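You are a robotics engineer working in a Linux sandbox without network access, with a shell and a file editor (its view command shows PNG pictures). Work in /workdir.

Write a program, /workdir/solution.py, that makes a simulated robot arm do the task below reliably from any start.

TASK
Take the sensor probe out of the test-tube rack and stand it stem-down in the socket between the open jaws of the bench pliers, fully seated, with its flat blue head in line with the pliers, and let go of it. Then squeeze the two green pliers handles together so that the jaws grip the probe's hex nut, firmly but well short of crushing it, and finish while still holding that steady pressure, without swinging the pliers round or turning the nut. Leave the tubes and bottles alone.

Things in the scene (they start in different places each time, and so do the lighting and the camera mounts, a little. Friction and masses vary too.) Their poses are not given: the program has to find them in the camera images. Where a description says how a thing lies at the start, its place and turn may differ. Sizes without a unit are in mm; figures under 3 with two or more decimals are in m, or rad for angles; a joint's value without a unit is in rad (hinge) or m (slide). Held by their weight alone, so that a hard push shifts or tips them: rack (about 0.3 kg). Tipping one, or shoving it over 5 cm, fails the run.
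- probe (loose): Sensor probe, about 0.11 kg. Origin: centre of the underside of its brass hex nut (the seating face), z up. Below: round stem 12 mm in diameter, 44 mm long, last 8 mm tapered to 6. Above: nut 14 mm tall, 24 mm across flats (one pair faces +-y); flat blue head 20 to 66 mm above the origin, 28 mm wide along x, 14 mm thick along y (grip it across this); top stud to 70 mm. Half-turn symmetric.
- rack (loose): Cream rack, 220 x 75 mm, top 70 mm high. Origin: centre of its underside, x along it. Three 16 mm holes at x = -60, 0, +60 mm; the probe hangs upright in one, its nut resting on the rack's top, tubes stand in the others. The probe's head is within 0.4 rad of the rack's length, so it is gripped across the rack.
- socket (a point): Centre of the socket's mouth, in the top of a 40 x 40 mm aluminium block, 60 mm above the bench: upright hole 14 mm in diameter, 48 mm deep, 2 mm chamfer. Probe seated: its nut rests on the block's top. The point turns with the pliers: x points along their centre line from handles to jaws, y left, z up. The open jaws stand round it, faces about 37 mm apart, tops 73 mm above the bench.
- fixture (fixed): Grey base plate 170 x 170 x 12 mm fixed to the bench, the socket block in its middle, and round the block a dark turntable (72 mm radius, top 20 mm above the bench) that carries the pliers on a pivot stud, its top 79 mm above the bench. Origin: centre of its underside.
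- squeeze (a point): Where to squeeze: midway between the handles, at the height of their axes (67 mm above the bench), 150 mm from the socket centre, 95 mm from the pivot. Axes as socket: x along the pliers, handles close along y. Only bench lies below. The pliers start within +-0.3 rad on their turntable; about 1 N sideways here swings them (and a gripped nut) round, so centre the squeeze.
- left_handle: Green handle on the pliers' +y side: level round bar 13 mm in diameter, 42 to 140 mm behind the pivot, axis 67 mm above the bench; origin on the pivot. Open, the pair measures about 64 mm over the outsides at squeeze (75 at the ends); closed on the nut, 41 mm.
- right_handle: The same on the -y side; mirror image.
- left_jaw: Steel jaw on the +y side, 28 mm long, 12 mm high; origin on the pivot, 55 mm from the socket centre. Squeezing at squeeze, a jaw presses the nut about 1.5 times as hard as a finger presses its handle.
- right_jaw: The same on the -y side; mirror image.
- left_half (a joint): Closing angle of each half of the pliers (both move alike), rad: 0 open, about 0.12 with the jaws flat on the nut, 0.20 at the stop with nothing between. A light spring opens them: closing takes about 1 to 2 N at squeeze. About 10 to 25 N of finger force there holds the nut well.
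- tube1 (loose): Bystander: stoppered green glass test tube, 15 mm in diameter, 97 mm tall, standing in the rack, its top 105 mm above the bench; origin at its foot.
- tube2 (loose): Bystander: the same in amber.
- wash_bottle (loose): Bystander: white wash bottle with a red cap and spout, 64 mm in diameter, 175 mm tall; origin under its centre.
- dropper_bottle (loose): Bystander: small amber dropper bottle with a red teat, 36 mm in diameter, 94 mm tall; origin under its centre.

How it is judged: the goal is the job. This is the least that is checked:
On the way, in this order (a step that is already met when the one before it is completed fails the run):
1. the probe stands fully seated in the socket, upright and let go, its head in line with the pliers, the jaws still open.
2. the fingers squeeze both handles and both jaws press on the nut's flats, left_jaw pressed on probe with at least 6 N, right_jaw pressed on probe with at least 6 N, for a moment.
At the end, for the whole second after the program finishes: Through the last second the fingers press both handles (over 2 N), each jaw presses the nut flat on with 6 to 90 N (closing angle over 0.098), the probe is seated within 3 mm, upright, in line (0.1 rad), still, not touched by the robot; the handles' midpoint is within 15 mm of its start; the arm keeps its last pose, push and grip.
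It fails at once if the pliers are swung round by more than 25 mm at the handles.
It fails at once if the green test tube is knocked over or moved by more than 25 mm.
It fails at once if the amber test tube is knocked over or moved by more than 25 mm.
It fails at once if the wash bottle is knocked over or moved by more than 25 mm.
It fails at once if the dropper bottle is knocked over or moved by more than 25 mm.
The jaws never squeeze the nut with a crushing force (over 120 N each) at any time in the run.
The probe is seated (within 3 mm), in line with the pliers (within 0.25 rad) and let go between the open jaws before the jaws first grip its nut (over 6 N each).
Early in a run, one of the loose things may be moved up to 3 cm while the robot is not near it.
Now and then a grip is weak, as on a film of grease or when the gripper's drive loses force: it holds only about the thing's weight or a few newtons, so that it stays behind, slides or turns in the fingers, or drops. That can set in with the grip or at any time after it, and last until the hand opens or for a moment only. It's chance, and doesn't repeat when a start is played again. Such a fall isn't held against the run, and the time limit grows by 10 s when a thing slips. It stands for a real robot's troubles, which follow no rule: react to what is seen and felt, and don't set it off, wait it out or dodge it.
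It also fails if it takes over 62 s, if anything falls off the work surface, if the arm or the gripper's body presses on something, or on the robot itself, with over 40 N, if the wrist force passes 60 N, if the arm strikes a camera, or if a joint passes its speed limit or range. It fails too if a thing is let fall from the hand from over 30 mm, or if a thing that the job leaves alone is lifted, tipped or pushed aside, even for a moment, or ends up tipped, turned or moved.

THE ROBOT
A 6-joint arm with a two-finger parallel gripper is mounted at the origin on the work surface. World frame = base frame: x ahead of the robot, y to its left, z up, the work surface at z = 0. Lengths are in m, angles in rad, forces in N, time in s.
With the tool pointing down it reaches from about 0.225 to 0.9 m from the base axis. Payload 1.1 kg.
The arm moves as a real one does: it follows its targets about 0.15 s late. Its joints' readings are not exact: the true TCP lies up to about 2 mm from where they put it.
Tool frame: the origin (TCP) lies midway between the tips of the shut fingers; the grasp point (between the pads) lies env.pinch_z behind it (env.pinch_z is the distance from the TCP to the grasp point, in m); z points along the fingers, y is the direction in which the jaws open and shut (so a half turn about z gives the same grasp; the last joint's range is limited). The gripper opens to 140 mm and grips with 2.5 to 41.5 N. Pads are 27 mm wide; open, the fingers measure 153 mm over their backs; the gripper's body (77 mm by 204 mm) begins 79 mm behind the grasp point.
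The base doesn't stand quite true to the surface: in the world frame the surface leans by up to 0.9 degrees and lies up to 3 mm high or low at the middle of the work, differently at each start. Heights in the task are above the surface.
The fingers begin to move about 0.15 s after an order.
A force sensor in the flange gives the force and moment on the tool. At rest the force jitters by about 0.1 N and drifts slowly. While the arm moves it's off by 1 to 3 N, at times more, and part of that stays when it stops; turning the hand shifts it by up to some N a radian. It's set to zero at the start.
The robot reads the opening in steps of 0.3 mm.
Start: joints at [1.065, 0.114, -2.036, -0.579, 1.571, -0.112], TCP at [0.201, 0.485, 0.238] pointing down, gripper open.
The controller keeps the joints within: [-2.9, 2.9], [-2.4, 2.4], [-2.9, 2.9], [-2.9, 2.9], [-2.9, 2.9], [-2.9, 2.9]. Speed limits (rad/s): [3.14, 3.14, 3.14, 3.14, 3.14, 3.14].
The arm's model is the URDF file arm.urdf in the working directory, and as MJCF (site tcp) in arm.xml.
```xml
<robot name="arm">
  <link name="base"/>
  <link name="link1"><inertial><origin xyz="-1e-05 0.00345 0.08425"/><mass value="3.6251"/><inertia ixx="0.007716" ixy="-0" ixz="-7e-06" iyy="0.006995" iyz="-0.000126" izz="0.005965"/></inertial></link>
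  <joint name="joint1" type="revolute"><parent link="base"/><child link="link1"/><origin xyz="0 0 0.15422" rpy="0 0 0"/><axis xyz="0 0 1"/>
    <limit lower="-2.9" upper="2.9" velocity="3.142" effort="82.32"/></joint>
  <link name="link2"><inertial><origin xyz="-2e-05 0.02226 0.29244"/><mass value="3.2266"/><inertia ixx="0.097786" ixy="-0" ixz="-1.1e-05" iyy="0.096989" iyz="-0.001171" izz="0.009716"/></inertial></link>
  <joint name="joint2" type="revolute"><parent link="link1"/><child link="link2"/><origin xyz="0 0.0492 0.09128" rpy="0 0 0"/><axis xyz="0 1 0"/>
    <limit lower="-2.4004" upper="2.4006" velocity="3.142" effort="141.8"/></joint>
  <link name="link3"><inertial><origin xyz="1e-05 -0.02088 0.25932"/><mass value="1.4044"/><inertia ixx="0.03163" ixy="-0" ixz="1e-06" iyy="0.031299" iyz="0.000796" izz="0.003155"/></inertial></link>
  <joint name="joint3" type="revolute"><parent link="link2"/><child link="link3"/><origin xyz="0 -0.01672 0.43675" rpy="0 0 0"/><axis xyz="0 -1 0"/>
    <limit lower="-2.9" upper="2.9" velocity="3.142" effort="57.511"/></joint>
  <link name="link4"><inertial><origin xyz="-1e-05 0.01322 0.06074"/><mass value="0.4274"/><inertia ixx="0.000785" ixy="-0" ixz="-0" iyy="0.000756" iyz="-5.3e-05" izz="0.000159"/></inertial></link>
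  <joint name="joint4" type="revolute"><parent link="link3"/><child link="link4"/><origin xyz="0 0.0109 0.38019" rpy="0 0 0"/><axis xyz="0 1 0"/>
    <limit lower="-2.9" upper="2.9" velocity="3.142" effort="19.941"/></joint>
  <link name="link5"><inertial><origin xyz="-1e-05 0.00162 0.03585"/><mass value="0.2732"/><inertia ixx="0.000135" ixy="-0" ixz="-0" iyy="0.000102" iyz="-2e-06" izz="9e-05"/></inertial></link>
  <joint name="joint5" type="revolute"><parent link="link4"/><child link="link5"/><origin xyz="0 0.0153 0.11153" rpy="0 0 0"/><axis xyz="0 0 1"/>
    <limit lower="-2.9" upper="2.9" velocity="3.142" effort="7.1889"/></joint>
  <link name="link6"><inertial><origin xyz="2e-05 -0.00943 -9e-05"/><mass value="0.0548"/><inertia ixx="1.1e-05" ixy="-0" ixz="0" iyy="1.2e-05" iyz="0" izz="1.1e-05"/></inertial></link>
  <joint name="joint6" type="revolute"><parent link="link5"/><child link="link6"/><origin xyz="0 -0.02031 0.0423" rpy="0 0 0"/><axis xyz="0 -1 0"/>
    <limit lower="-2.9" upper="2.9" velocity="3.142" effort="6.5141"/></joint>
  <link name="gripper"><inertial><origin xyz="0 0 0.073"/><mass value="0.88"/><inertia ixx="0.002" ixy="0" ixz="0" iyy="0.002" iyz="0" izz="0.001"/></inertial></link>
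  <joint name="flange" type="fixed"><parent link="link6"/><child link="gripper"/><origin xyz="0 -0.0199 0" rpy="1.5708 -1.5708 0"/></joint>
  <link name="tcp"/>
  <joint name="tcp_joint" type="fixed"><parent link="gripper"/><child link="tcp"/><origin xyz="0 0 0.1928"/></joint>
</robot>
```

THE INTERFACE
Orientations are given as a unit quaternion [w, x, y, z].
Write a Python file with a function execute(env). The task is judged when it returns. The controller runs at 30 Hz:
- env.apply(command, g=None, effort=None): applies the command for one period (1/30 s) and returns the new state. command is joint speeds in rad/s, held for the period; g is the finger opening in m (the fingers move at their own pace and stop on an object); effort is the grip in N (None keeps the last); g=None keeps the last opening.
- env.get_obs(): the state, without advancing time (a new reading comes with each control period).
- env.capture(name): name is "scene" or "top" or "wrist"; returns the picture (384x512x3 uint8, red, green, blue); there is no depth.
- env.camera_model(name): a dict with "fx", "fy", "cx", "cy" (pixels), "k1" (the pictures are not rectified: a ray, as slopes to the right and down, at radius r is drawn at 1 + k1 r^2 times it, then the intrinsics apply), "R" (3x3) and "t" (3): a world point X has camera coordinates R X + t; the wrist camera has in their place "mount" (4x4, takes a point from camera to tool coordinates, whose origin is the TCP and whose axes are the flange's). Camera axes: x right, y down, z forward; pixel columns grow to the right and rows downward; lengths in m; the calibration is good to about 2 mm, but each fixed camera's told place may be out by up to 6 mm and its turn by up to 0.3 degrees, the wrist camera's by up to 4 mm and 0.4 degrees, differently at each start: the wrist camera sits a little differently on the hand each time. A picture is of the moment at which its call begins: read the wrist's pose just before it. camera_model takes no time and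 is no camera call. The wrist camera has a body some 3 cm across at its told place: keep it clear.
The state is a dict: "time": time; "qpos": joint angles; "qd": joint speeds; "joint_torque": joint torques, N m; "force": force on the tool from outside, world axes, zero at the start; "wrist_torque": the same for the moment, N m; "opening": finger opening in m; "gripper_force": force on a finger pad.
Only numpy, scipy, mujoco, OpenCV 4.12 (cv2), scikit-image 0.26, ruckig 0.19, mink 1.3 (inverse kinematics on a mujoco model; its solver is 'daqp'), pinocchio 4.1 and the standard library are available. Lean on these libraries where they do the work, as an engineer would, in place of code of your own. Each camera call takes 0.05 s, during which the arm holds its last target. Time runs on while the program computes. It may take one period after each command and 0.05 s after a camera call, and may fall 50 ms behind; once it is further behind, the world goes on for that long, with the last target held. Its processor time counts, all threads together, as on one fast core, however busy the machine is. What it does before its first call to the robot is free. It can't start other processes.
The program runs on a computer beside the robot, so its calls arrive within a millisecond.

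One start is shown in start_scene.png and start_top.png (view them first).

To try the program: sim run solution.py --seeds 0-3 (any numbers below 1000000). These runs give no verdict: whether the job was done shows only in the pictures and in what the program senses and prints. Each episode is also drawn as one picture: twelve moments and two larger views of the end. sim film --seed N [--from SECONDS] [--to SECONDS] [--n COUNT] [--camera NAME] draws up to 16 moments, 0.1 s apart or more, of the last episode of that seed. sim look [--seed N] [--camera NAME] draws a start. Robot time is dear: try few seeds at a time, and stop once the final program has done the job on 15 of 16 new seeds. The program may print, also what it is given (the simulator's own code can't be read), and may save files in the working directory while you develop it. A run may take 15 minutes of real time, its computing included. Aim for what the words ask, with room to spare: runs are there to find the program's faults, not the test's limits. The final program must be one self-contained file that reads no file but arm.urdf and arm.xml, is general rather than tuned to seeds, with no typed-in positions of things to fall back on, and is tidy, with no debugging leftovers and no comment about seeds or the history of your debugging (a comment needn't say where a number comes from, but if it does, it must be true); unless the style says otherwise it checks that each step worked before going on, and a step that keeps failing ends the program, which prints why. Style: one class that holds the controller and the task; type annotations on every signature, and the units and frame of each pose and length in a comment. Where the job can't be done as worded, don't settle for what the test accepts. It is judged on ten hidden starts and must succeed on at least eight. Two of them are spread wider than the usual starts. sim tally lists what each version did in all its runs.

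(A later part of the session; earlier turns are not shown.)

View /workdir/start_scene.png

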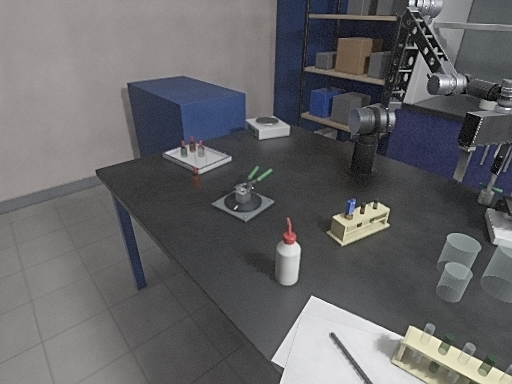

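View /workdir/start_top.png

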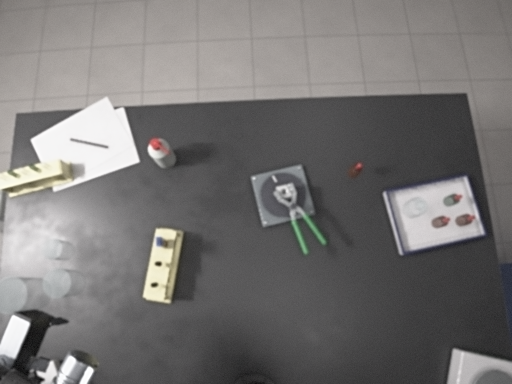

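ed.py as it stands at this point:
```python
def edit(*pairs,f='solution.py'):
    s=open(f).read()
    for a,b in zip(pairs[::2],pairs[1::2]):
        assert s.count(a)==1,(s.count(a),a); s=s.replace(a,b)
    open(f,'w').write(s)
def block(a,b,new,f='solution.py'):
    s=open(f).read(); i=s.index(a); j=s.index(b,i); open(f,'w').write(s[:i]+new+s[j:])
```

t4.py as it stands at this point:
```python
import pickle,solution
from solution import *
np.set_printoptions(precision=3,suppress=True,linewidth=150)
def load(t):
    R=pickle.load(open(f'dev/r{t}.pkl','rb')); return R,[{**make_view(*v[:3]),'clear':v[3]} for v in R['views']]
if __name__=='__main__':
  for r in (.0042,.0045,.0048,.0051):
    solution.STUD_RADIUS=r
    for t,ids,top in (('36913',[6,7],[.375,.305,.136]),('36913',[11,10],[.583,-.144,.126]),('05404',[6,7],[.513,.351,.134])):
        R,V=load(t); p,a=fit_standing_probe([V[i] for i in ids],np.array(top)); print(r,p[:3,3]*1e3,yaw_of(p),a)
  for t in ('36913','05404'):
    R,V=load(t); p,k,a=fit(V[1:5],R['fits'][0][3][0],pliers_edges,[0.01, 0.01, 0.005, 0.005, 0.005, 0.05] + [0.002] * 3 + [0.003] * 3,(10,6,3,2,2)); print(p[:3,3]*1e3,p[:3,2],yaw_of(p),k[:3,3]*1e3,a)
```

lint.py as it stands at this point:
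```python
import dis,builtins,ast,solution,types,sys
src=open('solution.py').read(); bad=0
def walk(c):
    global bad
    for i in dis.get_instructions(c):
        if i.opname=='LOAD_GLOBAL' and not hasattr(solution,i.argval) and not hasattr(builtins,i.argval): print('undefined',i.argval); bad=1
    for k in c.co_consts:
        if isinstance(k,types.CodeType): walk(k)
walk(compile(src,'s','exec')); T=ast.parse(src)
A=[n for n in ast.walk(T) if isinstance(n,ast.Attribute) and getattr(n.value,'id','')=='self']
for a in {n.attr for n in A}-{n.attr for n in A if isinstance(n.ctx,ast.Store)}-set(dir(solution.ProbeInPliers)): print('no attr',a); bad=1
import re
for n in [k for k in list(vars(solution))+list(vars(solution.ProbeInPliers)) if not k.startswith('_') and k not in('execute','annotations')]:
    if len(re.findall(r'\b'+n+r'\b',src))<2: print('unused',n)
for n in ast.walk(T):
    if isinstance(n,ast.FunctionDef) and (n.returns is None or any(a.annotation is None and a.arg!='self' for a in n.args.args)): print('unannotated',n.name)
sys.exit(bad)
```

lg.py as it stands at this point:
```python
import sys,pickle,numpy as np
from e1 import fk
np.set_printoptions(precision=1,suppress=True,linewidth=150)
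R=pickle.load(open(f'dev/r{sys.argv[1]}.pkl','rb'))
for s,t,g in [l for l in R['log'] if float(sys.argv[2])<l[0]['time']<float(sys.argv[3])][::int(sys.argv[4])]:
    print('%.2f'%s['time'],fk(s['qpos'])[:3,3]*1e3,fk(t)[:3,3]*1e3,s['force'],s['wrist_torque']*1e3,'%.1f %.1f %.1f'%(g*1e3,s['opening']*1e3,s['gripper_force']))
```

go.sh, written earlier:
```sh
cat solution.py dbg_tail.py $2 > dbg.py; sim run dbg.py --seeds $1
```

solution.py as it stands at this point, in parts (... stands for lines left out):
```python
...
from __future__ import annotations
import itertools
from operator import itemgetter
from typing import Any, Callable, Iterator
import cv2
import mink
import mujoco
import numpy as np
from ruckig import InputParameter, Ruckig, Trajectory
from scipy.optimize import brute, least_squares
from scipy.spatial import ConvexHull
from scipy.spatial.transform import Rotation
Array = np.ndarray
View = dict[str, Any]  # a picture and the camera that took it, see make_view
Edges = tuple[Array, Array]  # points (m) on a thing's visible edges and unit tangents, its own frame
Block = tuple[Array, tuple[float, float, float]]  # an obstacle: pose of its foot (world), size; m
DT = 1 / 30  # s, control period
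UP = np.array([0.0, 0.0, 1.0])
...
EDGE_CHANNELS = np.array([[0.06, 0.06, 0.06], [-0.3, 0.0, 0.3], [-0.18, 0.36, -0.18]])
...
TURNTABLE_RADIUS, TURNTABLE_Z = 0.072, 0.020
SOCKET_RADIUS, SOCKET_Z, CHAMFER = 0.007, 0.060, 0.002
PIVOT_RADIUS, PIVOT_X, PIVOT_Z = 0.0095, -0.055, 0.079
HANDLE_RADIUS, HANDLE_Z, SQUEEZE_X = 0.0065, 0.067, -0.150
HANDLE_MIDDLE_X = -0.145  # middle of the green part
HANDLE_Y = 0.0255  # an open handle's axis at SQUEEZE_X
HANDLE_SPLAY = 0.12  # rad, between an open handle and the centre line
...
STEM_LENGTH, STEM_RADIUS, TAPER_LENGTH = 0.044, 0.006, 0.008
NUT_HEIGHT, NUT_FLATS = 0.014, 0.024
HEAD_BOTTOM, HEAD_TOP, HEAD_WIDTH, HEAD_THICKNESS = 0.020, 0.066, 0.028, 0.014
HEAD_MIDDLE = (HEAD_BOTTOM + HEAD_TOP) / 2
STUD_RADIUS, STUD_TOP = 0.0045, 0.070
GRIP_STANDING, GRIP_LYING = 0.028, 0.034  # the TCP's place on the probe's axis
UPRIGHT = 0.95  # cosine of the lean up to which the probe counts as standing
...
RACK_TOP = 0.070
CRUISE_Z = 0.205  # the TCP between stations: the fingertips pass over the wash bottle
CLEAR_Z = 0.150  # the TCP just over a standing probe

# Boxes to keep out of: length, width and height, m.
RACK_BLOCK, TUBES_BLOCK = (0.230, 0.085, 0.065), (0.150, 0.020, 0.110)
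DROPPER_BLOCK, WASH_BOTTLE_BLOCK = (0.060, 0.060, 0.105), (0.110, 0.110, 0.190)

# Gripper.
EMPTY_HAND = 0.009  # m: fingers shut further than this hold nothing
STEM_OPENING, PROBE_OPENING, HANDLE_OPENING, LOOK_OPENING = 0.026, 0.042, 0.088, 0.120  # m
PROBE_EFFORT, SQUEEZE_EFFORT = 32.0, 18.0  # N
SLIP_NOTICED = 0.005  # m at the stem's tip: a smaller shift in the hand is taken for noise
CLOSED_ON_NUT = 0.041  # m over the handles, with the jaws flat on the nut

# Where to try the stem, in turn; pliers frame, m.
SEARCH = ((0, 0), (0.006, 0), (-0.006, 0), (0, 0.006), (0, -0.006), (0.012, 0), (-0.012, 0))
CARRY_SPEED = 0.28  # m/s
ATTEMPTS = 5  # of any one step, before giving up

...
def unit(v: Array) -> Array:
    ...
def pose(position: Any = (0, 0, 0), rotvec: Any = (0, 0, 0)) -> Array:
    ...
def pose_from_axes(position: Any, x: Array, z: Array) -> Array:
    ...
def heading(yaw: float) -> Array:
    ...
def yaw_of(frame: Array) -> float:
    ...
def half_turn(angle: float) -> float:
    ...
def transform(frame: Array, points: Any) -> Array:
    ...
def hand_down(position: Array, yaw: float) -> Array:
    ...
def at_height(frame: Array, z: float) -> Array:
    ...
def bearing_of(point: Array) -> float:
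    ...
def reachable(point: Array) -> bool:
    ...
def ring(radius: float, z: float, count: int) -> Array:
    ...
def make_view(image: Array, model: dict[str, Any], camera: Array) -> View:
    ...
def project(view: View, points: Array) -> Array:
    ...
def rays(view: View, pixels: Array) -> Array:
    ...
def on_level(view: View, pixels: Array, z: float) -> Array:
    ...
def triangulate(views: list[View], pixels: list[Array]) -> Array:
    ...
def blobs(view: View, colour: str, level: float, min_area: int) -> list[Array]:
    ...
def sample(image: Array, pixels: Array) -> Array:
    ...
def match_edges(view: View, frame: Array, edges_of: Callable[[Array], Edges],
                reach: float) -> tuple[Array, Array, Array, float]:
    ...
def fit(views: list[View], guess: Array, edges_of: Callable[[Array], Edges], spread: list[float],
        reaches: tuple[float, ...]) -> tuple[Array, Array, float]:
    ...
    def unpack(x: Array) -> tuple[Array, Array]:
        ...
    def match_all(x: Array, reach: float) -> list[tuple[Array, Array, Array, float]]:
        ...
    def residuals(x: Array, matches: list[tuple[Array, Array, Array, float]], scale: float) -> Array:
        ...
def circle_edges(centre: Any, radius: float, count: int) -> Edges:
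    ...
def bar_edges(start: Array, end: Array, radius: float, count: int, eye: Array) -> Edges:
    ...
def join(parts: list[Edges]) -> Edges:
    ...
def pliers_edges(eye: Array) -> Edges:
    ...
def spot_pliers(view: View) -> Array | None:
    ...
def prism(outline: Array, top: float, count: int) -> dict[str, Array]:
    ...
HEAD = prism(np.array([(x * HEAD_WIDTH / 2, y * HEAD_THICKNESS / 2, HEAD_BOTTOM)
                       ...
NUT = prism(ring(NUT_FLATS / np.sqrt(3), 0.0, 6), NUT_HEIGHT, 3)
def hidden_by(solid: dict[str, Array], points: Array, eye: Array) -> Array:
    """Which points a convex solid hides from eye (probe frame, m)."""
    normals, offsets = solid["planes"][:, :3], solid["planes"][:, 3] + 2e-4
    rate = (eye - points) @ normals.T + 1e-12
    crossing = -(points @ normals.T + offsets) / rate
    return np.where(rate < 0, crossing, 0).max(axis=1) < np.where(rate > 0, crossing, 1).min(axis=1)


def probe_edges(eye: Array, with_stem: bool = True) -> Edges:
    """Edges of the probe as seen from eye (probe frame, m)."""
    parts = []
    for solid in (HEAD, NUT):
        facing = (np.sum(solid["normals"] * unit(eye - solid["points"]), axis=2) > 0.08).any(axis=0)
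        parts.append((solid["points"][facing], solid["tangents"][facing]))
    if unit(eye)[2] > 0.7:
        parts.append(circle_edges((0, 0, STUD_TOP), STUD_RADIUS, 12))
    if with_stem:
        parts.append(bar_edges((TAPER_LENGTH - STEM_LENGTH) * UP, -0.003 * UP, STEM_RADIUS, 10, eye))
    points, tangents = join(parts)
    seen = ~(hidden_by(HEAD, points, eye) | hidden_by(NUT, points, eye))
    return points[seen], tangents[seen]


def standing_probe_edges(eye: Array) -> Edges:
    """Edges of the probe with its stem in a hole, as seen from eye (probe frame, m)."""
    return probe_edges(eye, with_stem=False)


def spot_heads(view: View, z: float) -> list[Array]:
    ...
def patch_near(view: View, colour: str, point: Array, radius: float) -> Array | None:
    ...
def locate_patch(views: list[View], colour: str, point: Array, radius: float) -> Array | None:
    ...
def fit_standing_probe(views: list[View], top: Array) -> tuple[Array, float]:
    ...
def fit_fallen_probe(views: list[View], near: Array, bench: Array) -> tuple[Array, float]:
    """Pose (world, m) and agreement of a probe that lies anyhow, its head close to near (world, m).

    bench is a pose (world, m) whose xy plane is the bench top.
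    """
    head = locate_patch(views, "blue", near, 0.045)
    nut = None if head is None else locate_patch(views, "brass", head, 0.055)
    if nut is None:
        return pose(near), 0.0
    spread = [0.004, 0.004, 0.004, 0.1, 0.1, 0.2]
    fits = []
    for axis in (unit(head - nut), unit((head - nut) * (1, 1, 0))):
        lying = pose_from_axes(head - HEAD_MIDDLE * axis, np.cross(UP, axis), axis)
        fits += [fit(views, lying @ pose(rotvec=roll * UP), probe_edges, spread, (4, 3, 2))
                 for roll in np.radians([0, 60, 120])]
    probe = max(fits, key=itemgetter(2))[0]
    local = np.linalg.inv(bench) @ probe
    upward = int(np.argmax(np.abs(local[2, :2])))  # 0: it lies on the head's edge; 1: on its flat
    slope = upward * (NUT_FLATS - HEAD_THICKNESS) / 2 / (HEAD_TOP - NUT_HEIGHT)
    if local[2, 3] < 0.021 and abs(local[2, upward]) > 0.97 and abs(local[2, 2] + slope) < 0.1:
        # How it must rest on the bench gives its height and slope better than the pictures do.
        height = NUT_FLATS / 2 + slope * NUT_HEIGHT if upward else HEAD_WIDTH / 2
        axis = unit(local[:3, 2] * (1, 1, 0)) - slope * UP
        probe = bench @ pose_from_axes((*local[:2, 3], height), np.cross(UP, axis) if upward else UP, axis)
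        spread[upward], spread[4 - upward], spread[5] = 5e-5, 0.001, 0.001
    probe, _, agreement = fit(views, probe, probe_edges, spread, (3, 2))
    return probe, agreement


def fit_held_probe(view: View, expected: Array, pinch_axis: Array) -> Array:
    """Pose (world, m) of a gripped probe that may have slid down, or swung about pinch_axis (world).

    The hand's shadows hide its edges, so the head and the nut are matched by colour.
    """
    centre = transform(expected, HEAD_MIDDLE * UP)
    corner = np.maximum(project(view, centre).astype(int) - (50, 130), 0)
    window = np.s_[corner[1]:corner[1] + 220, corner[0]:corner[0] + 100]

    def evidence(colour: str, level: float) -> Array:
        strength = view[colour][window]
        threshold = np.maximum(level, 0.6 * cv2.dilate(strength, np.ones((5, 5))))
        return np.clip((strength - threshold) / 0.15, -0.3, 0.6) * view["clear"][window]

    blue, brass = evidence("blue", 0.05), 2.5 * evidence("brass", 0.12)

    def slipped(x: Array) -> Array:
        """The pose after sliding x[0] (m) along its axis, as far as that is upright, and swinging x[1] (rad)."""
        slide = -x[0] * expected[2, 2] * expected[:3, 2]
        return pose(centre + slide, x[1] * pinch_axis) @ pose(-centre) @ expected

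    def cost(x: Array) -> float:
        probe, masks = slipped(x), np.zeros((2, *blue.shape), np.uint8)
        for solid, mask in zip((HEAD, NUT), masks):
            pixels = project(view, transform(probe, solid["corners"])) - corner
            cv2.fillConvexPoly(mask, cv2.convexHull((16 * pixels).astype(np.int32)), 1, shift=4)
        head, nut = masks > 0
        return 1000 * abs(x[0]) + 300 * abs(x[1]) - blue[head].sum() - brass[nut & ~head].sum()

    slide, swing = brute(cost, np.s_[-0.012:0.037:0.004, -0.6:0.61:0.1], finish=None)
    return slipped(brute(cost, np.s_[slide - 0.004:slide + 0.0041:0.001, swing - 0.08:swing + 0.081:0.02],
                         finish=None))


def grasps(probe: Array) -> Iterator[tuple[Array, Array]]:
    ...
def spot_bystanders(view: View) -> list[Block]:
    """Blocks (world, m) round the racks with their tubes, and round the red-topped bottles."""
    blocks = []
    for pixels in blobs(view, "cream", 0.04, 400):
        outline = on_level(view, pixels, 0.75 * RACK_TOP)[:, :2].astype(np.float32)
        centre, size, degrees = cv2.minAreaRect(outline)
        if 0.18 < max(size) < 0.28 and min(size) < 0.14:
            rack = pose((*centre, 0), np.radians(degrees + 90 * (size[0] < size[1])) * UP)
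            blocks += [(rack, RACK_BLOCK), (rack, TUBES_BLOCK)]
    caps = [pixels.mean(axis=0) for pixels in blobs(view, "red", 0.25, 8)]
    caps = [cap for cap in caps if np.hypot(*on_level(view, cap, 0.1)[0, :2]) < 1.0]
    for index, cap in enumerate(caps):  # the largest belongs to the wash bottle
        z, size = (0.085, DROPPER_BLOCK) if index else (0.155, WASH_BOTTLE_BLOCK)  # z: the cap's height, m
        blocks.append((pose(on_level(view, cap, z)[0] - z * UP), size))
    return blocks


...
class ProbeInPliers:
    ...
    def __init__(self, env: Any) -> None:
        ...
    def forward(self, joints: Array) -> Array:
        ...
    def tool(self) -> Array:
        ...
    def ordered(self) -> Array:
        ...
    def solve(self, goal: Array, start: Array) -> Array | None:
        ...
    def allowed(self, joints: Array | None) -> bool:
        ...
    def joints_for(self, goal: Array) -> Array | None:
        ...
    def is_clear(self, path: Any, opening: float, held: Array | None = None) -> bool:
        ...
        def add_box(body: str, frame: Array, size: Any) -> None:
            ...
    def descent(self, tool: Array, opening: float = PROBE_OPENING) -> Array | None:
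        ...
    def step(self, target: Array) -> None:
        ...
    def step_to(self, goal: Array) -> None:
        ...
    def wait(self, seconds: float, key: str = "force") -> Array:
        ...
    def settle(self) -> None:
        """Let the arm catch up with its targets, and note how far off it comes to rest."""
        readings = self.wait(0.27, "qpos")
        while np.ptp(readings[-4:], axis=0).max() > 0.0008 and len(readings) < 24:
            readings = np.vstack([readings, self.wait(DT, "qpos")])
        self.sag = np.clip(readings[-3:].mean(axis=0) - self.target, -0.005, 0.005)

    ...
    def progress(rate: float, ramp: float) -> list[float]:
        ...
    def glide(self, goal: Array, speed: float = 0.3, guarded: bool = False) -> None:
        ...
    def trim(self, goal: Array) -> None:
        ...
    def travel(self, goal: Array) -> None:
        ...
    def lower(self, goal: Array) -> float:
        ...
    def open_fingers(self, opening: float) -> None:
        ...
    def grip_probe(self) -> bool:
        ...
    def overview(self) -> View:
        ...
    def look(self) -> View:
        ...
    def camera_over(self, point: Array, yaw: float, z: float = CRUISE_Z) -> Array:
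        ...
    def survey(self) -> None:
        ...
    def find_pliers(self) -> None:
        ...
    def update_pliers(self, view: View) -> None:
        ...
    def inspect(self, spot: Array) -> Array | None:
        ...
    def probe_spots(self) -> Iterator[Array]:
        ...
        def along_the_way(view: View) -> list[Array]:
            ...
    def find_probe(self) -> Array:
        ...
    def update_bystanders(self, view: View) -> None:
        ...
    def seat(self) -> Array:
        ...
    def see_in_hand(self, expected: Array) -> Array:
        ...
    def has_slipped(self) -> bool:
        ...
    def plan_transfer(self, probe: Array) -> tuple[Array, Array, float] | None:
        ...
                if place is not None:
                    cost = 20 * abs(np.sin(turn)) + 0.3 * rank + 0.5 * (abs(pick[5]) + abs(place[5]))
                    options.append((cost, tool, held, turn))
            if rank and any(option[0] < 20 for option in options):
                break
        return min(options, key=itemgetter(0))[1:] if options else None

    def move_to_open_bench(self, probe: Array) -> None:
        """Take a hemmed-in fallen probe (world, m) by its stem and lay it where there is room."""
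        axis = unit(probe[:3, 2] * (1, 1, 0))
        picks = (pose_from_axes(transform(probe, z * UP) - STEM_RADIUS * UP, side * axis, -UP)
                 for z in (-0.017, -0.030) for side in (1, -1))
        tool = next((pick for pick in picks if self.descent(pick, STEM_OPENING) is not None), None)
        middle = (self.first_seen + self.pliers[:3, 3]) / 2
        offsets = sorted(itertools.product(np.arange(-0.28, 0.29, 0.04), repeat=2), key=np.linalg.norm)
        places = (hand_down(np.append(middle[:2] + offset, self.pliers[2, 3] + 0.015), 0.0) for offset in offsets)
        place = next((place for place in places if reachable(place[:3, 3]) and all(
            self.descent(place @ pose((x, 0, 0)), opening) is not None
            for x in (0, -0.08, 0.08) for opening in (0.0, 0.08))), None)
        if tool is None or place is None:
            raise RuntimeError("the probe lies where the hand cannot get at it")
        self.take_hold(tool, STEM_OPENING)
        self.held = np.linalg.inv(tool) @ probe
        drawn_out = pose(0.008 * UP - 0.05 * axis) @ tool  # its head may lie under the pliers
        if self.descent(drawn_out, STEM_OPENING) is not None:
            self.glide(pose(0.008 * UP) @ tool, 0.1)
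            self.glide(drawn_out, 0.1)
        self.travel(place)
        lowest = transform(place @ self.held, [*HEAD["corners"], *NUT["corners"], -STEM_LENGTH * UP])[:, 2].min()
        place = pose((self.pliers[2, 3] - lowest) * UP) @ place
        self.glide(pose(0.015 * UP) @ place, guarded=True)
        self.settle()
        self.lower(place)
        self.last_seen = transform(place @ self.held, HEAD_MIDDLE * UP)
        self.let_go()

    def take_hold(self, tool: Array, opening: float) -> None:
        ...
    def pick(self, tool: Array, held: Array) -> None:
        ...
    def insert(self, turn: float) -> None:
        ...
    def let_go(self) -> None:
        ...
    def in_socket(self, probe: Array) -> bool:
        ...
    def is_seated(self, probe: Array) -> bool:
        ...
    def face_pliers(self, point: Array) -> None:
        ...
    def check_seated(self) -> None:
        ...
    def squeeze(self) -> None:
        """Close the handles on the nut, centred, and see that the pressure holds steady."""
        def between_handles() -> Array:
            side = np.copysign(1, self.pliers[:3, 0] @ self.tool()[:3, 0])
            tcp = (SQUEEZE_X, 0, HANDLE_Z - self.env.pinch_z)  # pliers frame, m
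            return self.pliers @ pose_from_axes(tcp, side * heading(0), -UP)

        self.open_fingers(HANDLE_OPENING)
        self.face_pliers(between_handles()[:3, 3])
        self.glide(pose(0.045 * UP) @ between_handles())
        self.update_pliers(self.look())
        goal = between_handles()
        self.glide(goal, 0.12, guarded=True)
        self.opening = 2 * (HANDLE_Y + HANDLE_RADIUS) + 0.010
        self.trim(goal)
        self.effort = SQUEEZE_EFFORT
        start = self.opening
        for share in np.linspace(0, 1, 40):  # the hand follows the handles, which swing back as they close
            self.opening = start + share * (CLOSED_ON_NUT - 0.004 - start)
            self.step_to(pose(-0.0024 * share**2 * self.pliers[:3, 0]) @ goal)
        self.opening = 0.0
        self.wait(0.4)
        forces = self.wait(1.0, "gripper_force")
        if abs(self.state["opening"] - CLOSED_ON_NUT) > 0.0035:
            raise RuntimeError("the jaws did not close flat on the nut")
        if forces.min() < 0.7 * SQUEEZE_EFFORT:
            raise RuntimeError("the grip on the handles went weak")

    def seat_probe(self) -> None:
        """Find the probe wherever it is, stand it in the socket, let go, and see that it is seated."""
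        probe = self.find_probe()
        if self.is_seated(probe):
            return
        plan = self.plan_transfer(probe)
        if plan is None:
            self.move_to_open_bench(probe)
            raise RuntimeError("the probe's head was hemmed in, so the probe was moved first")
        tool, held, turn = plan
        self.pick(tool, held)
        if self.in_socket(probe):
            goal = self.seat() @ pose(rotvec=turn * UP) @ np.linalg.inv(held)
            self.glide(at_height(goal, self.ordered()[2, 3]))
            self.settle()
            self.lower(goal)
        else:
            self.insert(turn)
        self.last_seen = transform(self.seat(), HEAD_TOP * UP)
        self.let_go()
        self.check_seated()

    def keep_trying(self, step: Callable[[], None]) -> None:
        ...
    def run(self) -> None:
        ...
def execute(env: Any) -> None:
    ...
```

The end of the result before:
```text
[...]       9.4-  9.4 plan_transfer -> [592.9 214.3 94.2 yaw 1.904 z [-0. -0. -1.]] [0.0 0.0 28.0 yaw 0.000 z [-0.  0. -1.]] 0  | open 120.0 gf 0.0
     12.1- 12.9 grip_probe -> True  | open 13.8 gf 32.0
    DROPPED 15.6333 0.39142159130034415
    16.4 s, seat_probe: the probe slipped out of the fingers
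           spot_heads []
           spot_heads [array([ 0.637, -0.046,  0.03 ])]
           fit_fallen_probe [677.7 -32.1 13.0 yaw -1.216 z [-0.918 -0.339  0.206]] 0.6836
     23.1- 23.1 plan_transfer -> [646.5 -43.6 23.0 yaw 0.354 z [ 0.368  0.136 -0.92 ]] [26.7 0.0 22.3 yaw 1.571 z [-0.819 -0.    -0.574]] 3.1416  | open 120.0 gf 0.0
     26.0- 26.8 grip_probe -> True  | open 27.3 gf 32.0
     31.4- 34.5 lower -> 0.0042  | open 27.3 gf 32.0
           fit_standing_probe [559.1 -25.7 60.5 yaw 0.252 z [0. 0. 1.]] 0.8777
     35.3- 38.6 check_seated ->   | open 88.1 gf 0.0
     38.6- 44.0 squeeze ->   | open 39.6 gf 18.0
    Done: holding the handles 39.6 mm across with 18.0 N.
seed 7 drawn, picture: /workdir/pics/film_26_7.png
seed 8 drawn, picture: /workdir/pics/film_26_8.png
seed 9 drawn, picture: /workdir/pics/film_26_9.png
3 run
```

```bash
cd /workdir; python - <<'E'
from ed import *
block('    probe = max(fits, key=itemgetter(2))[0]','def fit_held_probe','''    probe = max(fits, key=itemgetter(2))[0]
    # The ways it can rest on the bench give its height and slope better than the pictures do:
    # on the head's edge, on a flat of the nut, or on the nut and the far end of the head.
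    local = np.linalg.inv(bench) @ probe
    dip = (NUT_FLATS - HEAD_THICKNESS) / 2 / (HEAD_TOP - NUT_HEIGHT)
    resting = []
    for upward, height, slope in ((0, HEAD_WIDTH / 2, 0), (1, NUT_FLATS / 2, 0),
                                  (1, NUT_FLATS / 2 + dip * NUT_HEIGHT, -dip)):
        if local[2, 3] < 0.021 and abs(local[2, upward]) > 0.97 and abs(local[2, 2] - slope) < 0.08:
            axis = unit(local[:3, 2] * (1, 1, 0)) + slope * UP
            guess = bench @ pose_from_axes((*local[:2, 3], height), np.cross(UP, axis) if upward else UP, axis)
            along_bench = spread.copy()
            along_bench[upward], along_bench[4 - upward], along_bench[5] = 5e-5, 0.001, 0.001
            resting.append(fit(views, guess, probe_edges, along_bench, (3, 2)))
    probe, _, agreement = max(resting or [fit(views, probe, probe_edges, spread, (3, 2))], key=itemgetter(2))
    return probe, agreement


''')
block('        middle = (self.first_seen','        self.take_hold(tool, STEM','''        if tool is None:
            raise RuntimeError("the probe lies where the hand cannot get at it")
        held = np.linalg.inv(tool) @ probe
        place = self.open_bench(held)
''')
edit('''        self.held = np.linalg.inv(tool) @ probe
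''','        self.held = held\n',
'    def move_to_open_bench','''    def open_bench(self, held: Array) -> Array:
        """Tool pose (world, m) that lays a probe at held (tool frame, m) down with room all round."""
        middle = (self.first_seen + self.pliers[:3, 3]) / 2  # world, m
        for offset in sorted(itertools.product(np.arange(-0.3, 0.31, 0.05), repeat=2), key=np.linalg.norm):
            place = hand_down(np.append(middle[:2] + offset, self.pliers[2, 3] + 0.015), 0.0)
            roomy = reachable(place[:3, 3]) and all(
                self.descent(place @ pose((x, 0, 0)), opening) is not None
                for opening in (0.14, 0.07, 0.0) for x in (0, -0.08, 0.08))
            if roomy and self.plan_transfer(place @ held) is not None:
                return place
        raise RuntimeError("there is no open bench to lay the probe on")

    def move_to_open_bench''')
E
cat > t13.py <<'E'
exec(open('t2.py').read().split('for i in')[0])
from t4 import load
for t in '05404 22987 66485 56492 29401'.split():
    R,V=load(t); C.pliers=R['pliers']; C.bystanders=R['by']; C.first_seen=[f for f in R['fits'] if f[1].startswith('stand')][0][3][0][:3,3]
    P=[f for f in R['fits'] if f[1]=='probe_edges'][-1]; p,a=fit_fallen_probe([V[i] for i in P[0]],transform(P[3][0],.043*UP),R['pliers']); print(t,p[:3,3]*1e3,p[:3,2],a)
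    T=pose_from_axes(transform(p,-.017*UP)-.006*UP,p[:3,2],-UP); t0=time.time(); print('   ',C.open_bench(np.linalg.inv(T)@p)[:3,3],time.time()-t0)
E
python lint.py; python t13.py; python lg.py 56492 41 44 4; python lg.py 56409 27.8 30.8 4
for s in $(seq 20 49); do sim look --seed $s --camera top; done | sed 's/picture: //' > looks.txt
cat > t14.py <<'E'
exec(open('t2.py').read().split('for i in')[0])
o=[]
for f in open('looks.txt').read().split():
    e.top=cv2.imread(f)[...,::-1]; im=cv2.imread(f); v=C.overview()
    try:
        C.survey()
        for q,col in ((C.first_seen,(0,0,255)),(C.seat()[:3,3],(0,255,255))): cv2.circle(im,tuple(project(v,q).astype(int)),9,col,2)
        for ft,s in C.bystanders: cv2.polylines(im,[project(v,transform(ft,[(x*s[0]/2,y*s[1]/2,s[2]*.8) for x,y in((1,1),(1,-1),(-1,-1),(-1,1))])).astype(np.int32)],True,(255,255,0))
    except RuntimeError as x: print(f,x)
    o.append(im[80:320,70:400])
cv2.imwrite('m.png',np.vstack([np.hstack(o[i:i+5]) for i in range(0,30,5)]))
E
python t14.py
```

View /workdir/m.png

```text
05404 [609.143 128.641  11.94 ] [ 0.12  -0.988 -0.097] 0.7376724428611221
    [0.511 0.104 0.014] 0.17030048370361328
22987 [648.875  85.867  10.238] [-0.784 -0.621 -0.005] 0.626805091791625
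    [0.543 0.093 0.009] 0.14680242538452148
66485 [616.018  91.192   9.296] [ 0.367 -0.93  -0.   ] 0.7101612388250319
    [0.538 0.082 0.012] 0.05982208251953125
56492 [677.688 -32.117  12.954] [-0.918 -0.339  0.206] 0.6835799262922966
    [0.425 0.144 0.013] 0.19129514694213867
29401 [515.168 -55.396  26.577] [ 0.983  0.162 -0.091] 0.7710169047082558
    [0.49  0.35  0.013] 0.5429360866546631
41.01 [413.7 -69.5  54.7] [413.2 -69.3  54.1] [-2.7 -2.8 -0.3] [ 21.9 -39.3  83.4] 74.0 88.1 0.0
41.14 [414.4 -69.6  55. ] [413.2 -69.3  54.1] [-2.4 -3.1  0.4] [ 18.4 -36.5  62.2] 74.0 78.6 0.0
41.27 [414.5 -69.7  55.1] [413.5 -69.6  54.1] [-2.7 -2.8 -0.2] [ 20.2 -30.1  64.7] 74.0 74.3 0.0
41.41 [414.4 -69.7  54.9] [413.5 -69.6  54.1] [-2.7 -2.8 -0.2] [ 19.6 -27.2  79. ] 70.2 74.0 0.0
41.54 [414.3 -69.6  54.7] [413.4 -69.6  54.1] [-2.5 -2.7 -0.3] [  9.9 -33.4  70.3] 66.4 71.5 0.0
41.67 [414.3 -69.7  54.6] [413.3 -69.7  54.1] [-2.7 -3.9 -0.2] [-179.8    5.2   69.9] 62.6 67.7 0.4
41.81 [414.  -69.8  54.5] [413.1 -69.7  54.1] [-4.  -3.9  0.6] [-251.2  300.8   59. ] 58.8 64.0 1.3
41.94 [413.7 -69.9  54.4] [412.9 -69.8  54.1] [-4.7 -3.8  1.2] [-183.4  391.3   65.6] 55.0 60.3 1.5
42.08 [413.5 -70.   54.3] [412.6 -69.8  54.1] [-4.9 -4.2  1. ] [-190.8  459.3   63.7] 51.2 56.3 1.6
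42.21 [413.2 -70.1  54.2] [412.3 -69.9  54.1] [-5.3 -3.8  1.3] [-186.   525.9   73.3] 47.4 52.5 1.8
42.34 [412.9 -70.2  54.1] [412.  -70.1  54.1] [-5.2 -3.8  1.5] [-175.3  588.2   73.6] 43.6 48.8 1.9
42.48 [412.5 -70.3  54.1] [411.5 -70.2  54.1] [-5.4 -4.1  0.7] [-200.2  538.    59.2] 39.8 45.1 2.0
42.61 [412.1 -70.4  54.2] [411.2 -70.3  54.1] [-4.9 -4.  -0.8] [-214.   425.5   74.1] 0.0 41.3 2.3
42.74 [411.9 -70.4  54.2] [411.2 -70.3  54.1] [-3.3 -4.  -3.8] [-210.7  127.5   62.7] 0.0 39.6 18.0
42.88 [411.9 -70.4  54.2] [411.2 -70.3  54.1] [-2.7 -3.9 -5.2] [-195.    -4.5   44.1] 0.0 39.6 18.0
43.01 [411.9 -70.4  54.2] [411.2 -70.3  54.1] [-1.9 -3.8 -7. ] [-165.5 -135.7   36. ] 0.0 39.6 18.0
43.14 [411.9 -70.4  54.3] [411.2 -70.3  54.1] [-1.2 -3.4 -8. ] [-150.9 -233.9   30.4] 0.0 39.6 18.0
43.27 [411.9 -70.3  54.3] [411.2 -70.3  54.1] [-0.8 -3.6 -9.3] [-134.9 -326.3   13. ] 0.0 39.6 18.0
43.41 [411.9 -70.3  54.3] [411.2 -70.3  54.1] [ -0.7  -3.4 -10.5] [-122.1 -391.5    5.4] 0.0 39.6 18.0
43.54 [411.9 -70.3  54.3] [411.2 -70.3  54.1] [ -0.5  -3.5 -11.2] [-117.9 -452.3    5.4] 0.0 39.6 18.0
43.67 [411.9 -70.3  54.3] [411.2 -70.3  54.1] [ -0.1  -3.3 -11.9] [-116.2 -501.3    4.6] 0.0 39.6 18.0
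43.81 [411.9 -70.3  54.3] [411.2 -70.3  54.1] [  0.1  -3.3 -12.7] [ -74.9 -539.2   -6.3] 0.0 39.6 18.0
43.94 [411.9 -70.3  54.3] [411.2 -70.3  54.1] [  0.5  -2.9 -13.4] [ -22.  -582.1   -4.2] 0.0 39.6 18.0
27.82 [460.9  70.8  53. ] [461.4  70.8  52.5] [ 5.3 -2.8 -0.5] [-195.6 -336.5 -187.4] 74.0 88.1 0.0
27.96 [461.7  70.8  52.9] [461.4  70.8  52.5] [ 5.5 -2.7  0.2] [-176.9 -333.3 -191. ] 74.0 87.2 0.0
28.09 [461.9  70.8  53. ] [461.8  71.1  52.6] [ 5.4 -2.6  0.3] [-190.6 -336.8 -186.5] 74.0 75.2 0.0
28.23 [461.9  70.8  53. ] [461.8  71.1  52.6] [ 5.4 -2.8  0.2] [-192.6 -329.4 -191.8] 71.2 74.0 0.0
28.36 [461.9  70.8  52.9] [461.7  71.2  52.6] [ 5.4 -2.7  0.4] [-180.9 -329.3 -181.8] 67.4 72.3 0.0
28.49 [461.8  70.8  52.8] [461.6  71.2  52.6] [ 5.4 -2.7  0.1] [-183.  -334.4 -181.2] 63.6 68.6 0.0
28.62 [461.7  71.   52.7] [461.5  71.3  52.6] [ 3.4 -1.9  0.7] [  23.1   -4.7 -172.1] 59.8 64.9 1.2
28.76 [461.4  71.1  52.6] [461.3  71.4  52.6] [ 2.9 -2.3  1.2] [ -75.3   89.9 -194.4] 56.0 61.1 1.4
28.89 [461.1  71.3  52.4] [461.   71.5  52.6] [ 2.8 -2.6  1.7] [-106.8  153.8 -191.1] 52.2 57.4 1.6
29.02 [460.9  71.4  52.3] [460.7  71.6  52.6] [ 2.6 -2.4  1.4] [-129.2  214.3 -186.7] 48.4 53.7 1.7
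29.16 [460.6  71.5  52.2] [460.4  71.7  52.6] [ 2.5 -2.5  1.8] [-143.9  265.3 -186.6] 44.6 49.7 1.9
29.29 [460.2  71.7  52.2] [460.   71.9  52.6] [ 2.5 -2.2  1.3] [-111.5  245.2 -208.6] 40.8 45.9 2.0
29.43 [459.9  71.9  52.3] [459.6  72.1  52.6] [ 3.4 -2.3 -1. ] [-100.2   36.8 -204.1] 37.0 42.2 2.1
29.56 [459.6  72.   52.3] [459.6  72.1  52.6] [ 5.2 -2.3 -3.5] [-147.5 -275.4 -197.2] 0.0 39.6 18.0
29.69 [459.6  72.   52.4] [459.6  72.1  52.6] [ 5.7 -2.5 -5.4] [-152.2 -423.1 -190.2] 0.0 39.6 18.0
29.82 [459.6  72.   52.4] [459.6  72.1  52.6] [ 6.6 -2.7 -6.8] [-196.  -590.  -164.5] 0.0 39.6 18.0
29.96 [459.6  72.   52.4] [459.6  72.1  52.6] [ 7.6 -2.6 -8.4] [-237.  -741.  -156.5] 0.0 39.6 18.0
30.09 [459.6  71.9  52.4] [459.6  72.1  52.6] [ 8.2 -2.7 -9.5] [-273.1 -864.6 -161.5] 0.0 39.6 18.0
30.23 [459.6  71.9  52.5] [459.6  72.1  52.6] [  8.8  -3.2 -10.6] [-309.9 -975.8 -150.3] 0.0 39.6 18.0
30.36 [459.6  71.9  52.5] [459.6  72.1  52.6] [  9.1  -3.3 -11.8] [ -329.2 -1076.9  -141.8] 0.0 39.6 18.0
30.49 [459.6  71.9  52.5] [459.6  72.1  52.6] [  9.8  -3.7 -12.9] [ -362.3 -1173.8  -135.9] 0.0 39.6 18.0
30.62 [459.6  71.9  52.5] [459.6  72.1  52.6] [ 10.1  -3.4 -13.9] [ -378.3 -1246.6  -131.8] 0.0 39.6 18.0
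30.76 [459.6  71.9  52.5] [459.6  72.1  52.6] [ 10.5  -3.6 -14.2] [ -396.2 -1305.1  -127.9] 0.0 39.6 18.0
```

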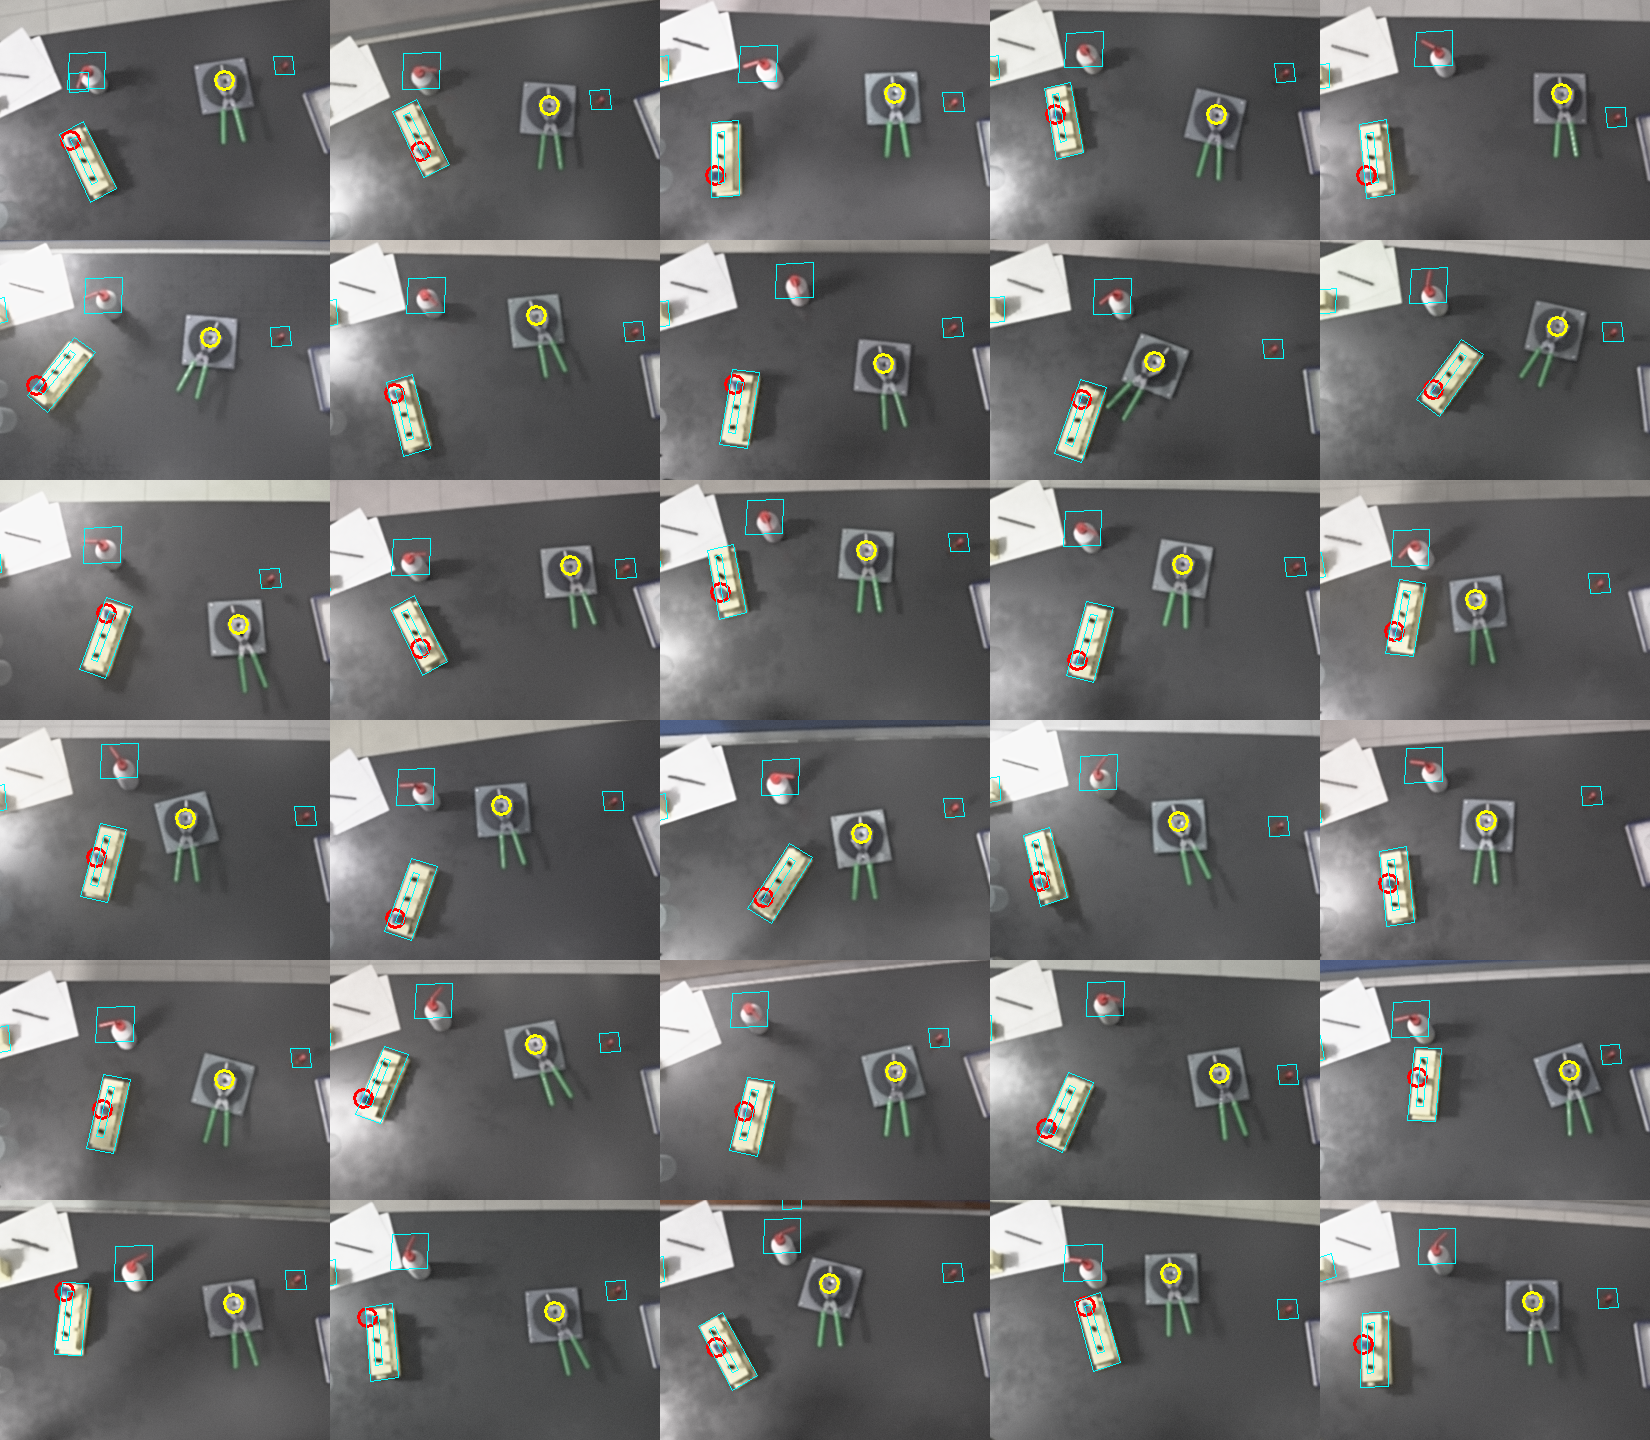

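```bash
cd /workdir; python - <<'E'
from ed import *
block('        self.effort = SQUEEZE_EFFORT\n','    def seat_probe','''        zero = self.wait(0.3).mean(axis=0)  # N, world
        self.effort = SQUEEZE_EFFORT
        # The hand yields like a spring; held rigidly, it would pull ever harder on the clamped handles.
        pushes, grips = [np.zeros(3)], []
        for self.opening in np.append(np.linspace(self.opening, CLOSED_ON_NUT - 0.004, 40), np.zeros(60)):
            pushes.append(pushes[-1] + 0.25 * (self.state["force"] - zero - pushes[-1]))
            self.step_to(pose(SQUEEZE_COMPLIANCE * pushes[-1]) @ goal)
            grips.append(self.state["gripper_force"])
        if min(grips[-20:]) < 0.7 * SQUEEZE_EFFORT:
            raise RuntimeError("the grip on the handles went weak")
        if abs(self.state["opening"] - CLOSED_ON_NUT) > 0.0035:
            raise RuntimeError("the jaws did not close flat on the nut")
        if np.ptp(pushes[-15:], axis=0).max() > 3.0:
            raise RuntimeError("the hand does not rest steadily on the handles")

''')
edit('''        for self.opening in np.append(np.linspace(self.opening, CLOSED_ON_NUT - 0.004, 40), np.zeros(60)):
''','''        for opening in np.append(np.linspace(self.opening, CLOSED_ON_NUT - 0.004, 40), np.zeros(60)):
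            self.opening = float(opening)
''','CLOSED_ON_NUT =','SQUEEZE_COMPLIANCE = 1.5e-4  # m/N\nCLOSED_ON_NUT =','0.042, 0.088','0.042, 0.080',
'self.sag = np.clip(readings[-3:].mean(axis=0) - self.target, -0.005, 0.005)','self.sag += 0.3 * (np.clip(readings[-3:].mean(axis=0) - self.target, -0.005, 0.005) - self.sag)',
'''((0, HEAD_WIDTH / 2, 0), (1, NUT_FLATS / 2, 0),
                                  (1, NUT_FLATS''','((0, HEAD_WIDTH / 2, 0), (1, NUT_FLATS',
"edge, on a flat of the nut, or","edge, or","The ways it can rest on","The usual ways it rests on",
'in blobs(view, "red", 0.25, 8)]','in blobs(view, "red", 0.25, 8) if np.ptp(pixels, axis=0).max() < 40]')
E
bash go.sh 28,45 | grep -v -e see_in -e 'slipped ->' | cut -c1-170 | tee o.txt; for t in $(grep TAG o.txt | cut -c9-); do python lg.py $t 0 99 1 | tail -100 | awk 'NR%7==1'; echo; done
```

```text
seed 28: ran (29.37 s)
  peaks (forces smoothed over 0.04 s; joint_speed as a share of its limit): {'wrist_N': 10.22, 'joint_speed': 0.7}
  printed:
    TAG 33650
           spot_heads [array([0.429, 0.239, 0.136])]
      0.0-  6.2 find_pliers ->  [572.4 38.5 -0.8 yaw -0.553 z [-0.001 -0.003  1.   ]][2.6 3.1 0.7 yaw -0.000 z [-0.002  0.003  1.   ]] 0.9183 | open 120.0 gf 0.0
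           fit_standing_probe [432.7 236.2 67.8 yaw 0.014 z [ 0. -0.  1.]] 0.9245
      8.9-  8.9 plan_transfer -> [432.7 236.2 95.8 yaw 0.014 z [-0.  0. -1.]] [0.0 0.0 28.0 yaw 0.000 z [ 0.  0. -1.]] 0  | open 120.0 gf 0.0
     10.9- 11.8 grip_probe -> True  | open 13.8 gf 32.0
     16.2- 19.6 lower -> -0.0005  | open 13.8 gf 32.0
     21.8- 21.8 update_pliers ->  [572.4 38.5 -0.8 yaw -0.554 z [-0.001 -0.003  1.   ]][0.0 0.0 0.0 yaw 0.000 z [0. 0. 1.]] 0.8834 | open 80.1 gf 0.0
           fit_standing_probe [572.7 38.6 62.4 yaw 2.600 z [-0. -0.  1.]] 0.9118
     20.4- 21.8 check_seated ->   | open 80.1 gf 0.0
     23.4- 23.4 update_pliers ->  [572.4 38.5 -0.8 yaw -0.555 z [-0.001 -0.003  1.   ]][0.0 0.0 0.0 yaw 0.000 z [0. 0. 1.]] 0.9661 | open 80.1 gf 0.0
     21.8- 28.1 squeeze ->   | open 39.6 gf 18.0
    Done: holding the handles 39.6 mm across with 18.0 N.
seed 45: ran (31.27 s)
  peaks (forces smoothed over 0.04 s; joint_speed as a share of its limit): {'wrist_N': 8.27, 'joint_speed': 0.7}
  printed:
    TAG 54329
           spot_heads [array([0.626, 0.328, 0.136])]
      0.0-  6.7 find_pliers ->  [622.9 -173.1 -0.8 yaw 0.190 z [0.006 0.007 1.   ]][0.7 -0.4 -0.2 yaw -0.000 z [-0.002 -0.001  1.   ]] 0.8538 | open 120.0 gf 0.0
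           fit_standing_probe [621.9 329.2 68.5 yaw 0.161 z [0. 0. 1.]] 0.8520
     10.0- 10.0 plan_transfer -> [621.9 329.2 96.5 yaw 0.161 z [-0. -0. -1.]] [-0.0 0.0 28.0 yaw -0.000 z [-0.  0. -1.]] 0  | open 120.0 gf 0.0
     12.0- 12.8 grip_probe -> True  | open 13.8 gf 32.0
     18.7- 21.5 lower -> -0.0006  | open 13.8 gf 32.0
     23.8- 23.8 update_pliers ->  [622.9 -173.1 -0.8 yaw 0.190 z [0.006 0.007 1.   ]][0.0 0.0 0.0 yaw 0.000 z [0. 0. 1.]] 0.8480 | open 80.1 gf 0.0
           fit_standing_probe [624.5 -172.6 61.1 yaw 0.204 z [0. 0. 1.]] 0.8920
     22.4- 23.8 check_seated ->   | open 80.1 gf 0.0
     25.2- 25.2 update_pliers ->  [622.9 -173.1 -0.8 yaw 0.189 z [0.006 0.007 1.   ]][0.0 0.0 0.0 yaw 0.000 z [0. 0. 1.]] 0.8750 | open 80.1 gf 0.0
     23.8- 30.0 squeeze ->   | open 39.6 gf 18.0
    Done: holding the handles 39.6 mm across with 18.0 N.
seed 28 drawn, picture: /workdir/pics/film_28_28.png
seed 45 drawn, picture: /workdir/pics/film_28_45.png
2 run
24.77 [444.8 117.1  54.7] [443.5 117.1  53.7] [-3.  -0.1  0.4] [-21.  -76.5 -69.7] 74.0 74.0 0.0
25.00 [444.7 117.1  54.6] [443.6 117.1  53.8] [-3.2 -0.2  0.6] [-29.  -83.6 -75.9] 67.4 72.3 0.0
25.23 [444.6 117.3  54.6] [443.6 117.1  53.7] [-3.7  0.5  0.7] [125.6  71.9 -57.8] 60.7 65.7 1.1
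25.47 [444.1 117.6  54.3] [443.4 117.3  53.9] [-4.8  1.7  1.4] [418.7 295.  -54.3] 54.1 59.1 1.5
25.70 [443.8 117.7  54.2] [443.2 117.4  53.9] [-5.8  2.   1.1] [533.2 521.5 -52.1] 47.4 52.5 1.9
25.93 [443.6 117.8  54.1] [443.1 117.5  53.8] [-6.4  2.7  0.5] [599.7 619.6 -51.5] 40.8 45.9 2.2
26.17 [443.3 118.   54.1] [442.9 117.6  53.8] [-8.2  3.1  2.9] [734.4 995.9  41.4] 0.0 39.6 18.2
26.40 [443.3 118.   54.1] [443.  117.5  53.8] [-6.1  3.2 -0.1] [665.9 606.2  38.6] 0.0 39.6 18.0
26.63 [443.3 118.   54.1] [443.1 117.6  53.7] [-6.5  3.1  0. ] [723.5 614.2  45.1] 0.0 39.6 18.0
26.87 [443.3 118.   54.1] [443.  117.6  53.7] [-6.3  3.3 -0.1] [728.6 619.9  44.3] 0.0 39.6 18.0
27.10 [443.3 118.   54.1] [443.  117.6  53.6] [-6.   3.3 -0.2] [728.9 619.5  44.9] 0.0 39.6 18.0
27.33 [443.3 118.   54.1] [443.1 117.6  53.6] [-6.4  3.2 -0.2] [723.  614.6  42.4] 0.0 39.6 18.0
27.57 [443.3 118.   54.1] [443.1 117.6  53.6] [-6.3  3.1 -0.2] [722.3 618.   43. ] 0.0 39.6 18.0
27.80 [443.3 118.   54.1] [443.  117.6  53.7] [-6.5  3.2 -0. ] [731.2 625.9  39.7] 0.0 39.6 18.0
28.03 [443.3 118.   54.1] [443.1 117.6  53.7] [-6.1  3.4  0. ] [717.8 618.7  38.1] 0.0 39.6 18.0

26.67 [ 475.8 -200.8   55.8] [ 474.9 -200.3   55.1] [-1.  -3.2  0.1] [ 42.4 -32.   12.7] 74.0 74.0 0.0
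26.90 [ 475.7 -200.7   55.6] [ 474.9 -200.3   55.1] [-1.  -3.4  0.1] [ 43.  -27.4   7.3] 67.4 72.3 0.0
27.13 [ 475.5 -200.9   55.6] [ 474.9 -200.3   55.1] [-2.3 -3.7  0.8] [-25.9 313.6 -17.9] 60.7 65.7 1.2
27.37 [ 475.2 -201.    55.4] [ 474.6 -200.4   55.2] [-3.2 -4.3  0.9] [-185.   443.1   -3.8] 54.1 59.1 1.5
27.60 [ 475.1 -200.8   55.3] [ 474.5 -200.5   55.1] [-4.2 -4.6  0.5] [-252.7  596.5  -14.2] 47.4 52.5 1.8
27.83 [ 475.  -200.7   55.2] [ 474.4 -200.5   55.2] [-4.6 -4.7  1.1] [-232.6  686.    -6.5] 40.8 45.9 2.1
28.07 [ 474.7 -200.7   55.2] [ 474.3 -200.5   55.3] [-5.2 -4.2  0.8] [-220.   834.7  -10.4] 0.0 39.6 18.2
28.30 [ 474.7 -200.7   55.2] [ 474.4 -200.5   55. ] [-4.1 -4.6 -0.9] [-253.3  670.2  -18. ] 0.0 39.6 18.0
28.53 [ 474.7 -200.7   55.2] [ 474.3 -200.5   54.9] [-5.1 -4.3 -1. ] [-184.6  834.   -20.3] 0.0 39.6 18.0
28.77 [ 474.7 -200.7   55.2] [ 474.2 -200.5   54.8] [-6.  -4.4 -1.9] [-167.   921.   -18.2] 0.0 39.6 18.0
29.00 [ 474.7 -200.7   55.2] [ 474.2 -200.4   54.7] [-5.7 -4.  -2.3] [-146.1  970.9  -13.4] 0.0 39.6 18.0
29.23 [ 474.7 -200.7   55.2] [ 474.2 -200.4   54.6] [-5.8 -4.2 -2.9] [-140.5  977.7  -18.5] 0.0 39.6 18.0
29.47 [ 474.7 -200.7   55.2] [ 474.1 -200.4   54.6] [-6.1 -3.7 -2.4] [-101.1 1064.9  -12.1] 0.0 39.6 18.0
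29.70 [ 474.7 -200.7   55.2] [ 474.1 -200.4   54.7] [-5.8 -4.2 -2.4] [-112.8 1039.1  -10.6] 0.0 39.6 18.0
29.93 [ 474.7 -200.7   55.2] [ 474.1 -200.4   54.7] [-6.  -3.9 -2.1] [-113.5 1034.6  -24.7] 0.0 39.6 18.0
```

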